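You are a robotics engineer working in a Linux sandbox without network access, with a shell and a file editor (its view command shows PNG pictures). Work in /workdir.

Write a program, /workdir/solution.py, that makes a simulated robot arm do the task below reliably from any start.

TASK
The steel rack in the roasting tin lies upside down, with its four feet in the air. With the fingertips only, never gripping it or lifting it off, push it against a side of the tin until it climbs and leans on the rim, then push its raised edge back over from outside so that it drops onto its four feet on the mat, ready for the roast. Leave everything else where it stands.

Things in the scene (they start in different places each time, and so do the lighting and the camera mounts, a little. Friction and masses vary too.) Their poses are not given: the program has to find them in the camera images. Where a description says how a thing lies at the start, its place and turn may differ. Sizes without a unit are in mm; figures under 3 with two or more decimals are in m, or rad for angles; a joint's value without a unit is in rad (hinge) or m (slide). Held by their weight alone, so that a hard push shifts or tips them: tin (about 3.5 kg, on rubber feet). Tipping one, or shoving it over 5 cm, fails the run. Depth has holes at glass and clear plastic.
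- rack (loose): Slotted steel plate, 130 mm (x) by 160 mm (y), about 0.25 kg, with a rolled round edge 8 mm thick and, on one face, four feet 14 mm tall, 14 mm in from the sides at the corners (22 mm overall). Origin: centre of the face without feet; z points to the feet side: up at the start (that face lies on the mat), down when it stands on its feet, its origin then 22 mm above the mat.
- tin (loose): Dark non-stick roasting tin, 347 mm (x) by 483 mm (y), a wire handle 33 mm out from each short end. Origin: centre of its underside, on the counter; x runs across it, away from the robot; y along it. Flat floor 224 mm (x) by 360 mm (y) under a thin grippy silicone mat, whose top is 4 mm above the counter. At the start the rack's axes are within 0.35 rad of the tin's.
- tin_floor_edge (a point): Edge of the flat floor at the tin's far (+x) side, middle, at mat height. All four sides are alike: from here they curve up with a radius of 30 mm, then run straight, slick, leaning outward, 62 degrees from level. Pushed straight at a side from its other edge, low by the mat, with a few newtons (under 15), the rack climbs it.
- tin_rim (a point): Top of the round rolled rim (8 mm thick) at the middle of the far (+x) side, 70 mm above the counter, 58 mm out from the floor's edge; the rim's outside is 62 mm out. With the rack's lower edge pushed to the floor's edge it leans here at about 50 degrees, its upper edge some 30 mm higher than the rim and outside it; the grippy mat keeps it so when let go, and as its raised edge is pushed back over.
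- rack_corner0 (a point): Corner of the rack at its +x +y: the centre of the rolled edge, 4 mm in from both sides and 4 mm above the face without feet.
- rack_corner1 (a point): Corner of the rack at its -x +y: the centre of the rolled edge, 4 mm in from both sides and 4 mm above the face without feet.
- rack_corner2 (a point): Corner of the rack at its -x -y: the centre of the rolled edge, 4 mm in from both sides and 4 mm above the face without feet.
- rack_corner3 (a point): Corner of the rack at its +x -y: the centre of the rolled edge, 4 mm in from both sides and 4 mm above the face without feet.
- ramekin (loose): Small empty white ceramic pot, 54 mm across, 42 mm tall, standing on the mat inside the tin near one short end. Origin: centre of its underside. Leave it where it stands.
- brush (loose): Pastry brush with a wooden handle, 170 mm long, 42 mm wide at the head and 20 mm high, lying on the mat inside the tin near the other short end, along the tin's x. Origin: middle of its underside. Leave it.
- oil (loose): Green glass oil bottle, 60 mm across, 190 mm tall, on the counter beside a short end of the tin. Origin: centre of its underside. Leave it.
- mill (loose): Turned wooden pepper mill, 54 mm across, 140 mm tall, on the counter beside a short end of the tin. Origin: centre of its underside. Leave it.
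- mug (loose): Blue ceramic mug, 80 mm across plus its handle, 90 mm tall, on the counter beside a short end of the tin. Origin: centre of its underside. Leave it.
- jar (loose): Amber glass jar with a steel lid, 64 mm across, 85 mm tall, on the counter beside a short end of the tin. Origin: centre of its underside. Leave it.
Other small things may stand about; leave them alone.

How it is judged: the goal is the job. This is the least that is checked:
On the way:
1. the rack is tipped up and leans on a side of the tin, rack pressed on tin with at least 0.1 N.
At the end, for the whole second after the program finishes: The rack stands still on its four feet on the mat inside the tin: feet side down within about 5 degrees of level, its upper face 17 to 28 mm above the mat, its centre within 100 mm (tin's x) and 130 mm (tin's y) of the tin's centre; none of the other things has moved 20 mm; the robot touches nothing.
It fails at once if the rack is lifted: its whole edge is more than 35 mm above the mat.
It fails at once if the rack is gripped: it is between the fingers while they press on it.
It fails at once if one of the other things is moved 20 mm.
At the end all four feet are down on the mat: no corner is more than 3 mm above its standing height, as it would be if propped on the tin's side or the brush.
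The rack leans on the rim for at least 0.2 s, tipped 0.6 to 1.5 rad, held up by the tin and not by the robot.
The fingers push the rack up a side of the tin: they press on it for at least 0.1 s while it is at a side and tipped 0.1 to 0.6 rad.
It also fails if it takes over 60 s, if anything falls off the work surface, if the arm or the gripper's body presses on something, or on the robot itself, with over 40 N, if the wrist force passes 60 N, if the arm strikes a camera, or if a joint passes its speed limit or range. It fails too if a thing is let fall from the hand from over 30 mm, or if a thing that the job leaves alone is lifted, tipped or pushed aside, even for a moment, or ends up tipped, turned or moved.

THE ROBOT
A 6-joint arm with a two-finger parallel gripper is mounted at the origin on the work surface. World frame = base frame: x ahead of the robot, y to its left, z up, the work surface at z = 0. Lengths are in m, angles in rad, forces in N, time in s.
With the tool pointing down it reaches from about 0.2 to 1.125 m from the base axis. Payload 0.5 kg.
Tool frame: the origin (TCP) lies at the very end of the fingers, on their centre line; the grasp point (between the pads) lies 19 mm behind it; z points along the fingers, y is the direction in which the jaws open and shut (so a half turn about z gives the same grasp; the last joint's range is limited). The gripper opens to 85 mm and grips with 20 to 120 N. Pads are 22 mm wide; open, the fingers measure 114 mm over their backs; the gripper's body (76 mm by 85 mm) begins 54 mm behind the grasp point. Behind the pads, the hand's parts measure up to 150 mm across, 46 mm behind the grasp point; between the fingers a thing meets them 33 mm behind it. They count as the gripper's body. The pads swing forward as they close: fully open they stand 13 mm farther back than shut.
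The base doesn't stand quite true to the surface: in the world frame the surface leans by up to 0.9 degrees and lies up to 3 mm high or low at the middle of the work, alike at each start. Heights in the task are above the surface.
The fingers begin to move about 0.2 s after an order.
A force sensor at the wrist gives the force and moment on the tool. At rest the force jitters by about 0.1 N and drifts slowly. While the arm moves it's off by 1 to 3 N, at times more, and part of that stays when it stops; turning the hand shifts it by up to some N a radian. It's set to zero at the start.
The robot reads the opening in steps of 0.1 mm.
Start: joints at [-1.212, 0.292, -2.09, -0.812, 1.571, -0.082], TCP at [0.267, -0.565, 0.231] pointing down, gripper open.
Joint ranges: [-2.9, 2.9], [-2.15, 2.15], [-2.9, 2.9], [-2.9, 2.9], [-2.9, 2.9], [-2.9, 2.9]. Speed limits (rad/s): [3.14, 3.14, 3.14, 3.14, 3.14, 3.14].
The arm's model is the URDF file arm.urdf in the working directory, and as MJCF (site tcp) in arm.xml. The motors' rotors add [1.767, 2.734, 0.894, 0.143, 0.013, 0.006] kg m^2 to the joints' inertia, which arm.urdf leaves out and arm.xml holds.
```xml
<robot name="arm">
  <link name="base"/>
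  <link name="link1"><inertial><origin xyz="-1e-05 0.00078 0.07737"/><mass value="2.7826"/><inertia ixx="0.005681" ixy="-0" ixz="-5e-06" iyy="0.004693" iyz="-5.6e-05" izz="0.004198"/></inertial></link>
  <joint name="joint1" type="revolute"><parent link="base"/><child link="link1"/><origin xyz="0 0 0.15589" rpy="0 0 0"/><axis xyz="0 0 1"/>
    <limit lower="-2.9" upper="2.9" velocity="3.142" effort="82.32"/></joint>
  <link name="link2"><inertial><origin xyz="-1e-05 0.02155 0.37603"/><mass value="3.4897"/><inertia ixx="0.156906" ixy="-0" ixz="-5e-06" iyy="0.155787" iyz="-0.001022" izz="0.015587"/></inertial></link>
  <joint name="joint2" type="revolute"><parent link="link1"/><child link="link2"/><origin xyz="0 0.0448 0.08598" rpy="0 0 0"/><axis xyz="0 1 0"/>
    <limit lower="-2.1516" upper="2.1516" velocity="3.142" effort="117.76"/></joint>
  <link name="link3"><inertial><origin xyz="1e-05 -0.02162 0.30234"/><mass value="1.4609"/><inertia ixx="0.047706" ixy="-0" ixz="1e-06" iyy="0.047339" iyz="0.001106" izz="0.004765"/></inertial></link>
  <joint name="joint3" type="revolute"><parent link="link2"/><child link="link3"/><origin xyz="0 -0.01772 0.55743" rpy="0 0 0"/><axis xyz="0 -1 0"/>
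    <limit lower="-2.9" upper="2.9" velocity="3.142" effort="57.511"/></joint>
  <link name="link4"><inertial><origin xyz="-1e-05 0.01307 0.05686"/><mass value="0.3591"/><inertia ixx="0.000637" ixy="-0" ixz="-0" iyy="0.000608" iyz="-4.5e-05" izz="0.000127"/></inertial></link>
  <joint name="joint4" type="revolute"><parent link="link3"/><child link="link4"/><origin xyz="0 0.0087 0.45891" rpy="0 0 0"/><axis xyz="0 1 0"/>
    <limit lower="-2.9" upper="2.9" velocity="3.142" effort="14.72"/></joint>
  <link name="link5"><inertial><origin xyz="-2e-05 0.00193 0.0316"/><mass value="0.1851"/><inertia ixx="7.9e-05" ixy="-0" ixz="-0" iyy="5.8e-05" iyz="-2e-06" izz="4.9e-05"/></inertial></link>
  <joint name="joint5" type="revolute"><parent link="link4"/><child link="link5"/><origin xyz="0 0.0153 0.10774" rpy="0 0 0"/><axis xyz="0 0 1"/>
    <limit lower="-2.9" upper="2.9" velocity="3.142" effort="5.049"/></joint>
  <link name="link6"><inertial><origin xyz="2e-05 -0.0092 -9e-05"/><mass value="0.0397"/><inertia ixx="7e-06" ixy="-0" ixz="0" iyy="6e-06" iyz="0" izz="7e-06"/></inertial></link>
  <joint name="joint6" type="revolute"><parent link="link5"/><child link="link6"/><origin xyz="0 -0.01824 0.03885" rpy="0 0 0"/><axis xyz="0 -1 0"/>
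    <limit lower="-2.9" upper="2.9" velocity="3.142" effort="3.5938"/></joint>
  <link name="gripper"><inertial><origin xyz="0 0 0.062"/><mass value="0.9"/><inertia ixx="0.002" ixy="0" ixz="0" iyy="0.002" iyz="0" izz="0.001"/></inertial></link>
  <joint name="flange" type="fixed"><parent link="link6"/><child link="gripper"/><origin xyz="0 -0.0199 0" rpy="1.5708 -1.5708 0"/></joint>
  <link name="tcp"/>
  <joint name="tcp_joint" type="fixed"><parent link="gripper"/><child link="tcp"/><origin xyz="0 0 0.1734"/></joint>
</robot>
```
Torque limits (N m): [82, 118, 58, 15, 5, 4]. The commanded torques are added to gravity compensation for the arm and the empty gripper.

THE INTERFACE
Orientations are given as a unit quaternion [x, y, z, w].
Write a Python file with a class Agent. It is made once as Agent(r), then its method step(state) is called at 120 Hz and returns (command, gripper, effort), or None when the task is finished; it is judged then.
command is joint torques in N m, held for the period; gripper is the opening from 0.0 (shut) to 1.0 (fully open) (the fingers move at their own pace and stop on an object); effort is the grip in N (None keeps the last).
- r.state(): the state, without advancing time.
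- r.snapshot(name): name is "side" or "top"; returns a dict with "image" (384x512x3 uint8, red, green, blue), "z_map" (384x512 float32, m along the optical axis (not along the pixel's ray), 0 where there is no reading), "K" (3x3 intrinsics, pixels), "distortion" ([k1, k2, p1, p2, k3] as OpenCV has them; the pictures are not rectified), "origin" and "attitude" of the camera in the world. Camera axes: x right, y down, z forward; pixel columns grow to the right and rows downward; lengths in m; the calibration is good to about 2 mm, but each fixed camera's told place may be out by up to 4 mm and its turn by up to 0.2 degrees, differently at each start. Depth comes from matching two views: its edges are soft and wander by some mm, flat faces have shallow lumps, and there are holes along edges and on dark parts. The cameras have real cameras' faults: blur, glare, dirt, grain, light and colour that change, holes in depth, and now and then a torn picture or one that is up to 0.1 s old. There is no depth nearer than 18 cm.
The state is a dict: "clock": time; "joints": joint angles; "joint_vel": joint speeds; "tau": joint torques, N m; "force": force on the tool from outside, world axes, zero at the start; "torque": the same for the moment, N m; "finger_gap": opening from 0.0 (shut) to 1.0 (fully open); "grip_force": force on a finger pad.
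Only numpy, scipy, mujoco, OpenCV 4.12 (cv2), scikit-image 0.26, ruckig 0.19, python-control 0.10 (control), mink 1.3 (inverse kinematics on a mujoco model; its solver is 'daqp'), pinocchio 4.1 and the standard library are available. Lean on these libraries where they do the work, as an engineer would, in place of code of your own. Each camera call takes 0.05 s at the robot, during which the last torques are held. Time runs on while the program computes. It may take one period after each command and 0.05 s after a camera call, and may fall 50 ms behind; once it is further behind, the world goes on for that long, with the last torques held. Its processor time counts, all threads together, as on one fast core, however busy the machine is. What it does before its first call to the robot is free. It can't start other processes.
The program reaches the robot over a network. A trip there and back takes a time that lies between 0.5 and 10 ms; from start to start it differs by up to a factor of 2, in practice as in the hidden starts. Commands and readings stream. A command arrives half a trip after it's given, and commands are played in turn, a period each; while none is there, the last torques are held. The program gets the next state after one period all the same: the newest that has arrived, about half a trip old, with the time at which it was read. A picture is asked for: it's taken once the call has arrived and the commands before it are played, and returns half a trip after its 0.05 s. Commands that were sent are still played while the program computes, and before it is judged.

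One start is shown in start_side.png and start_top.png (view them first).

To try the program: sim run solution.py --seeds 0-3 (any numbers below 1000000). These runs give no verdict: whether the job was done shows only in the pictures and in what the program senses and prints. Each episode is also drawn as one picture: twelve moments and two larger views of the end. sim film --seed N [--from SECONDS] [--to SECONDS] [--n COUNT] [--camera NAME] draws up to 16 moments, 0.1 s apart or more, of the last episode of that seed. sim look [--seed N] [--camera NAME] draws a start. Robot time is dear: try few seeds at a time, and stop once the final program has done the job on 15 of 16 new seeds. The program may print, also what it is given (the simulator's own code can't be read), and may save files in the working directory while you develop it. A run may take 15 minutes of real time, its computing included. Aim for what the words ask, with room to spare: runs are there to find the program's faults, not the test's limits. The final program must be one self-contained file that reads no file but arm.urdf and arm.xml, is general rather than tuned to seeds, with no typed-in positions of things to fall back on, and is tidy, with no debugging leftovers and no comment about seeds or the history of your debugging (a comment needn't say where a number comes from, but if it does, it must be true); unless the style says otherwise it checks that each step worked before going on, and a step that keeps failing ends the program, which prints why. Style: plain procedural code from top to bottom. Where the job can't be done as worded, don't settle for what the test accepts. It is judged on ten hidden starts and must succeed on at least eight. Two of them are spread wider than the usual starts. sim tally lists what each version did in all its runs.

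View /workdir/start_side.png

View /workdir/start_top.png

```bash
cd /workdir; ls -la; cat arm.xml; sim --help; nproc
```

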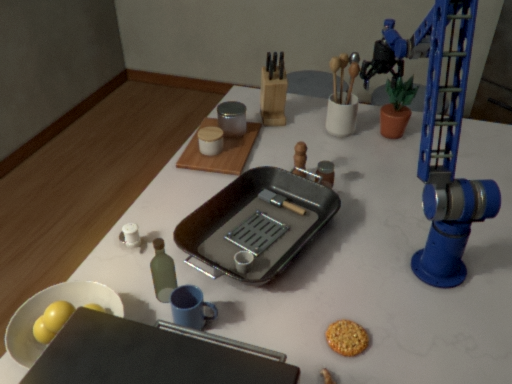

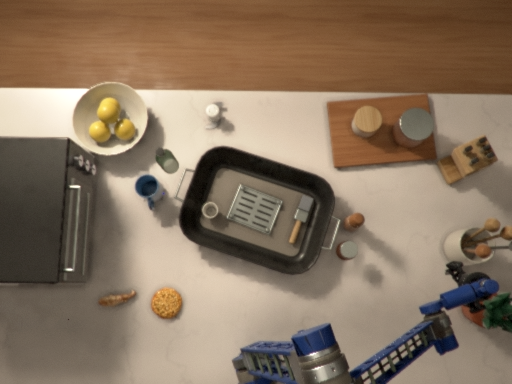

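```text
total 544
drwxr-xr-x  3 agent agent   4096 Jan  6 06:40 .
drwxr-xr-x 23 root  root    4096 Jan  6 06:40 ..
-rw-r--r--  1 agent agent   3021 Jan  1  1970 arm.urdf
-rw-r--r--  1 agent agent   2062 Jan  1  1970 arm.xml
drwxr-xr-x  2 agent agent   4096 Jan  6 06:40 pics
-rw-r--r--  1 agent agent 273329 Jan  1  1970 start_side.png
-rw-r--r--  1 agent agent 259690 Jan  1  1970 start_top.png
<mujoco model="arm">
  <compiler angle="radian" eulerseq="XYZ"/>
  <worldbody>
    <body name="link1" pos="0 0 0.15589" euler="0 0 0">
      <joint name="joint1" axis="0 0 1" range="-2.9 2.9" armature="1.77"/>
      <inertial pos="-1e-05 0.00078 0.07737" mass="2.7826" fullinertia="0.005681 0.004693 0.004198 -0 -5e-06 -5.6e-05"/>
      <body name="link2" pos="0 0.0448 0.08598" euler="0 0 0">
        <joint name="joint2" axis="0 1 0" range="-2.1516 2.1516" armature="2.73"/>
        <inertial pos="-1e-05 0.02155 0.37603" mass="3.4897" fullinertia="0.156906 0.155787 0.015587 -0 -5e-06 -0.001022"/>
        <body name="link3" pos="0 -0.01772 0.55743" euler="0 0 0">
          <joint name="joint3" axis="0 -1 0" range="-2.9 2.9" armature="0.894"/>
          <inertial pos="1e-05 -0.02162 0.30234" mass="1.4609" fullinertia="0.047706 0.047339 0.004765 -0 1e-06 0.001106"/>
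          <body name="link4" pos="0 0.0087 0.45891" euler="0 0 0">
            <joint name="joint4" axis="0 1 0" range="-2.9 2.9" armature="0.143"/>
            <inertial pos="-1e-05 0.01307 0.05686" mass="0.3591" fullinertia="0.000637 0.000608 0.000127 -0 -0 -4.5e-05"/>
            <body name="link5" pos="0 0.0153 0.10774" euler="0 0 0">
              <joint name="joint5" axis="0 0 1" range="-2.9 2.9" armature="0.0129"/>
              <inertial pos="-2e-05 0.00193 0.0316" mass="0.1851" fullinertia="7.9e-05 5.8e-05 4.9e-05 -0 -0 -2e-06"/>
              <body name="link6" pos="0 -0.01824 0.03885" euler="0 0 0">
                <joint name="joint6" axis="0 -1 0" range="-2.9 2.9" armature="0.00587"/>
                <inertial pos="2e-05 -0.0092 -9e-05" mass="0.0397" fullinertia="7e-06 6e-06 7e-06 -0 0 0"/>
                <body name="gripper" pos="0 -0.0199 0" euler="1.5708 -1.5708 0">
                  <inertial pos="0 0 0.062" mass="0.9" diaginertia="0.002 0.002 0.001"/>
                  <site name="tcp" pos="0 0 0.1734"/>
                </body>
              </body>
            </body>
          </body>
        </body>
      </body>
    </body>
  </worldbody>
</mujoco>usage: sim [-h] {run,look,film,tally} ...

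positional arguments:
  {run,look,film,tally}

options:
  -h, --help            show this help message and exit
4
```

```bash
cd /workdir; for c in run look film tally; do sim $c --help; done; ls pics; sim tally; python -c "import mujoco,sys;print(mujoco.__version__,sys.version)"; python -c "import matplotlib; print(matplotlib.__version__)"
```

```text
usage: sim run [-h] [--seeds SEEDS] [--film] program

positional arguments:
  program

options:
  -h, --help     show this help message and exit
  --seeds SEEDS
  --film
usage: sim look [-h] [--seed SEED] [--camera CAMERA]

options:
  -h, --help       show this help message and exit
  --seed SEED
  --camera CAMERA
usage: sim film [-h] [--seed SEED] [--from START] [--to STOP] [--n N]
                [--camera CAMERA]

options:
  -h, --help       show this help message and exit
  --seed SEED
  --from START
  --to STOP
  --n N
  --camera CAMERA
usage: sim tally [-h] [program]

positional arguments:
  program

options:
  -h, --help  show this help message and exit
no runs yet
3.10.0 3.13.15 (main, Aug  5 2026, 12:25:43) [GCC 15.3.0]
3.11.2
```

```bash
cd /workdir; mkdir -p dev data; cat > dev/grab.py <<'E'
import numpy as np, pickle, time
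class Agent:
    def __init__(s,r):
        d={'state':r.state()}
        for n in('top','side'):
            d[n]=[r.snapshot(n) for _ in range(3)]
        d['end']=r.state()
        pickle.dump(d,open('/workdir/data/g%d.pkl'%time.time_ns(),'wb'))
        print(d['state'],d['end']['clock'],{k:v for k,v in d['top'][0].items() if k not in('image','z_map')},{k:v for k,v in d['side'][0].items() if k not in('image','z_map')})
    def step(s,st): return None
E
time sim run dev/grab.py --seeds 0-1; ls data pics
```

```text
seed 0: ran (1.61 s)
  peaks (forces smoothed over 0.04 s; joint_speed as a share of its limit): {'wrist_N': 0.44, 'joint_speed': 0.0}
  printed:
    {'clock': 0.0, 'joints': array([-1.21179005,  0.29271847, -2.09181656, -0.81106101,  1.57080607,
           -0.08180637]), 'joint_vel': array([ 1.16842161e-03, -6.75828603e-04, -2.35948725e-03, -9.79574117e-04,
           -1.94923272e-03, -7.79656534e-05]), 'tau': array([-1.65967784e-01, -1.76606215e+01,  9.17508943e+00, -1.74624083e+00,
           -9.86240031e-03,  2.41554523e-03]), 'force': array([0., 0., 0.]), 'torque': array([-6.90274334e-05, -9.71238040e-04,  5.87511991e-04]), 'grip_force': 0.0, 'finger_gap': 1.0005386416861828} 0.3083 {'K': array([[491.62666667,   0.        , 260.72666667],
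           [  0.        , 491.62666667, 203.44666667],
           [  0.        ,   0.        ,   1.        ]]), 'distortion': array([-0.0057,  0.    ,  0.    ,  0.    ,  0.    ]), 'origin': array([ 0.2602795 , -0.02106611,  1.67095648]), 'attitude': array([-0.70276083,  0.70671396, -0.05932117,  0.05624579])} {'K': array([[486.82666667,   0.        , 260.51333333],
           [  0.        , 486.82666667, 204.3       ],
           [  0.        ,   0.        ,   1.        ]]), 'distortion': array([-0.0007,  0.    ,  0.    ,  0.    ,  0.    ]), 'origin': array([0.18408526, 1.04767483, 0.96213779]), 'attitude': array([-0.13962613,  0.88916969, -0.43074072,  0.06591079])}
seed 1: ran (1.61 s)
  peaks (forces smoothed over 0.04 s; joint_speed as a share of its limit): {'wrist_N': 0.44, 'joint_speed': 0.0}
  printed:
    {'clock': 0.0, 'joints': array([-1.21178702,  0.29272124, -2.09182078, -0.81106403,  1.57080692,
           -0.08179836]), 'joint_vel': array([-0.00043903,  0.00045731, -0.00201665, -0.00010888,  0.0025238 ,
            0.00195027]), 'tau': array([-1.64652102e-01, -1.76685774e+01,  9.17809227e+00, -1.74533981e+00,
           -3.15797852e-03,  5.63860587e-03]), 'force': array([0., 0., 0.]), 'torque': array([0.0112572 , 0.00750437, 0.00424184]), 'grip_force': 0.0, 'finger_gap': 1.0005386416861828} 0.3083 {'K': array([[491.62666667,   0.        , 260.72666667],
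           [  0.        , 491.62666667, 203.44666667],
           [  0.        ,   0.        ,   1.        ]]), 'distortion': array([-0.0057,  0.    ,  0.    ,  0.    ,  0.    ]), 'origin': array([ 0.24406029, -0.01149535,  1.69402016]), 'attitude': array([-0.69739867,  0.71173043, -0.06011409,  0.05883177])} {'K': array([[486.82666667,   0.        , 260.51333333],
           [  0.        , 486.82666667, 204.3       ],
           [  0.        ,   0.        ,   1.        ]]), 'distortion': array([-0.0007,  0.    ,  0.    ,  0.    ,  0.    ]), 'origin': array([0.18304218, 1.06259772, 0.97733294]), 'attitude': array([-0.12022077,  0.89327939, -0.42679253,  0.07380396])}
2 run
data:
g1799217708110930225.pkl
g1799217709926683347.pkl

pics:

real	0m14.499s
user	0m0.037s
sys	0m0.018s
```

```bash
cd /workdir; sim run dev/grab.py --seeds 2-11 | grep seed; cat > dev/view.py <<'E'
import pickle,glob,numpy as np,cv2
from scipy.spatial.transform import Rotation as R
fs=sorted(glob.glob('data/g*.pkl'))
for cam in('top','side'):
  T=[]
  for f in fs:
    d=pickle.load(open(f,'rb'))[cam][0]
    T.append(d['image'][...,::-1])
  cv2.imwrite(f'pics/all_{cam}.png',np.vstack([np.hstack(T[i:i+4]) for i in range(0,12,4)]))
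E
python dev/view.py
```

View /workdir/pics/all_top.png

View /workdir/pics/all_side.png

```text
seed 2: ran (1.61 s)
seed 3: ran (1.61 s)
seed 4: ran (1.61 s)
seed 5: ran (1.61 s)
seed 6: ran (1.61 s)
seed 7: ran (1.61 s)
seed 8: ran (1.61 s)
seed 9: ran (1.61 s)
seed 10: ran (1.61 s)
seed 11: ran (1.61 s)
```

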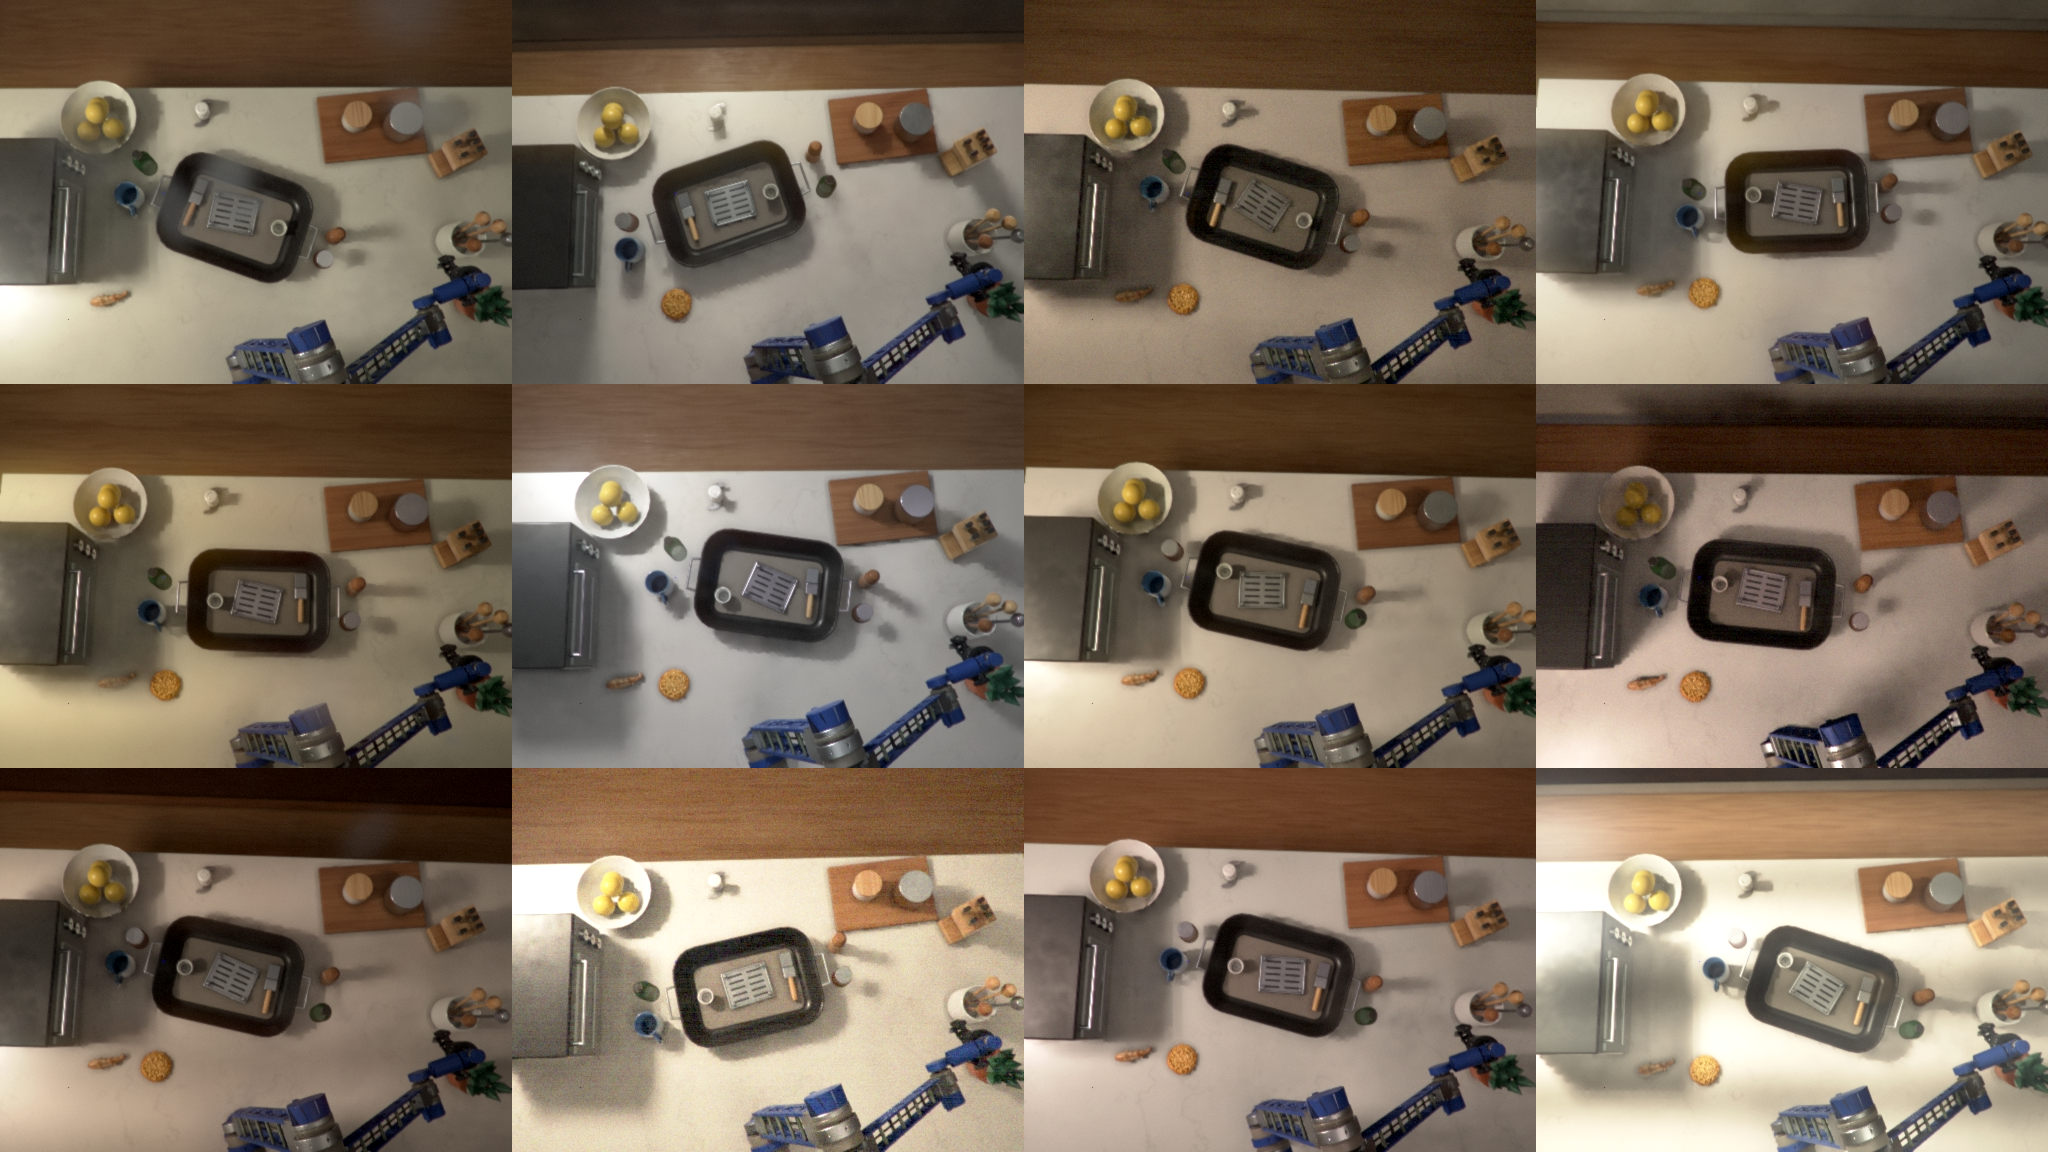

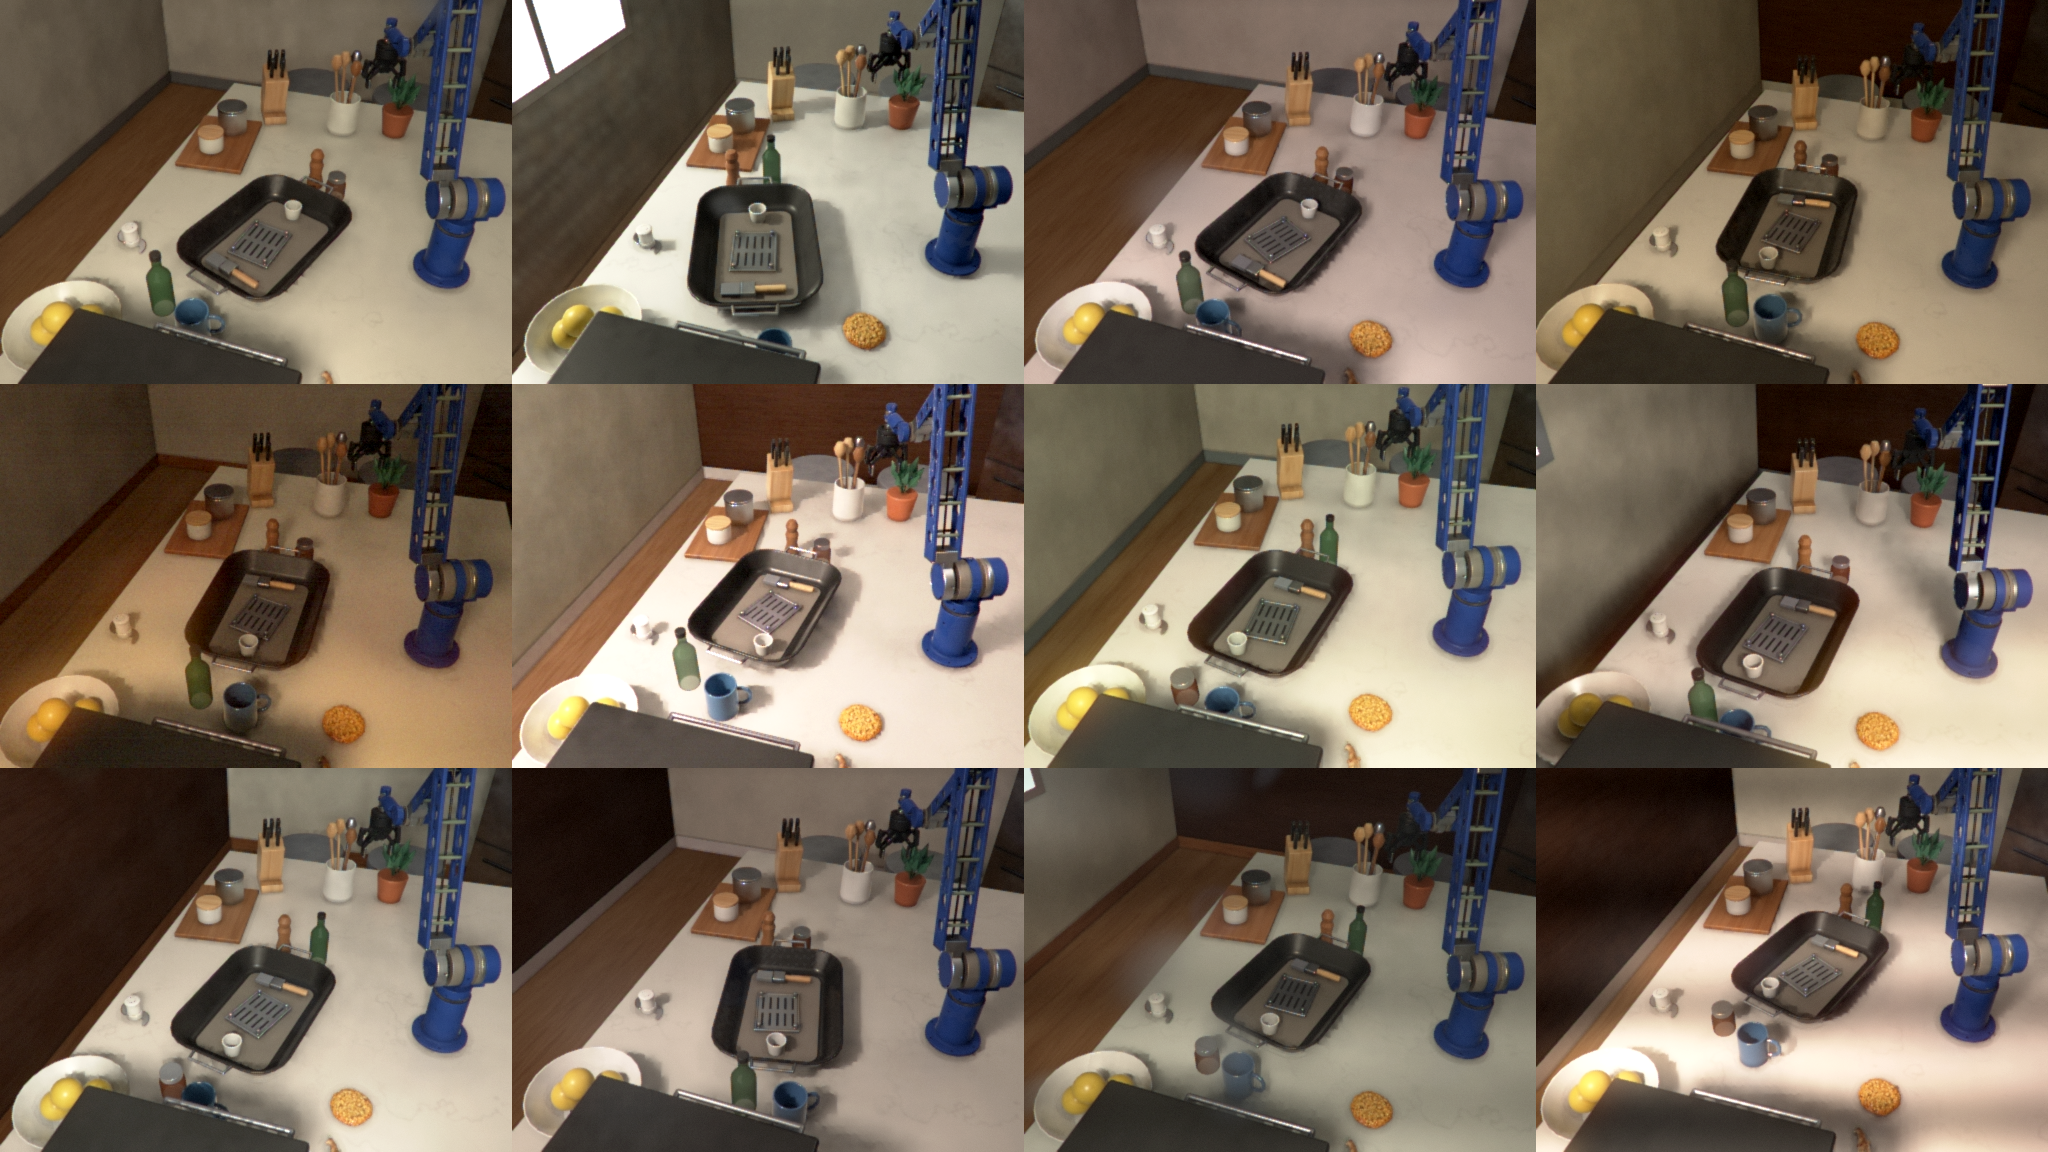

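```bash
cd /workdir; cat > dev/view2.py <<'E'
import pickle,glob,numpy as np,cv2
import matplotlib; matplotlib.use('Agg'); import matplotlib.pyplot as plt
from scipy.spatial.transform import Rotation as R
fs=sorted(glob.glob('data/g*.pkl'))
fig,ax=plt.subplots(3,4,figsize=(20,13))
for i,k in enumerate((0,3,9)):
  D=pickle.load(open(fs[k],'rb'))
  for j,cam in enumerate(('top','side')):
    d=D[cam][0]; z=d['z_map'];K=d['K'];v,u=np.mgrid[:384,:512]
    P=np.stack([(u-K[0,2])/K[0,0]*z,(v-K[1,2])/K[1,1]*z,z],-1)@R.from_quat(d['attitude']).as_matrix().T+d['origin']
    h=np.where(z>0,P[...,2],np.nan)
    sl=np.s_[130:300,140:370]
    ax[i,2*j].imshow(d['image'][sl]);ax[i,2*j+1].imshow(h[sl],vmin=-.02,vmax=.08,cmap='turbo')
plt.tight_layout();plt.savefig('pics/v.png')
E
python dev/view2.py
```

View /workdir/pics/v.png

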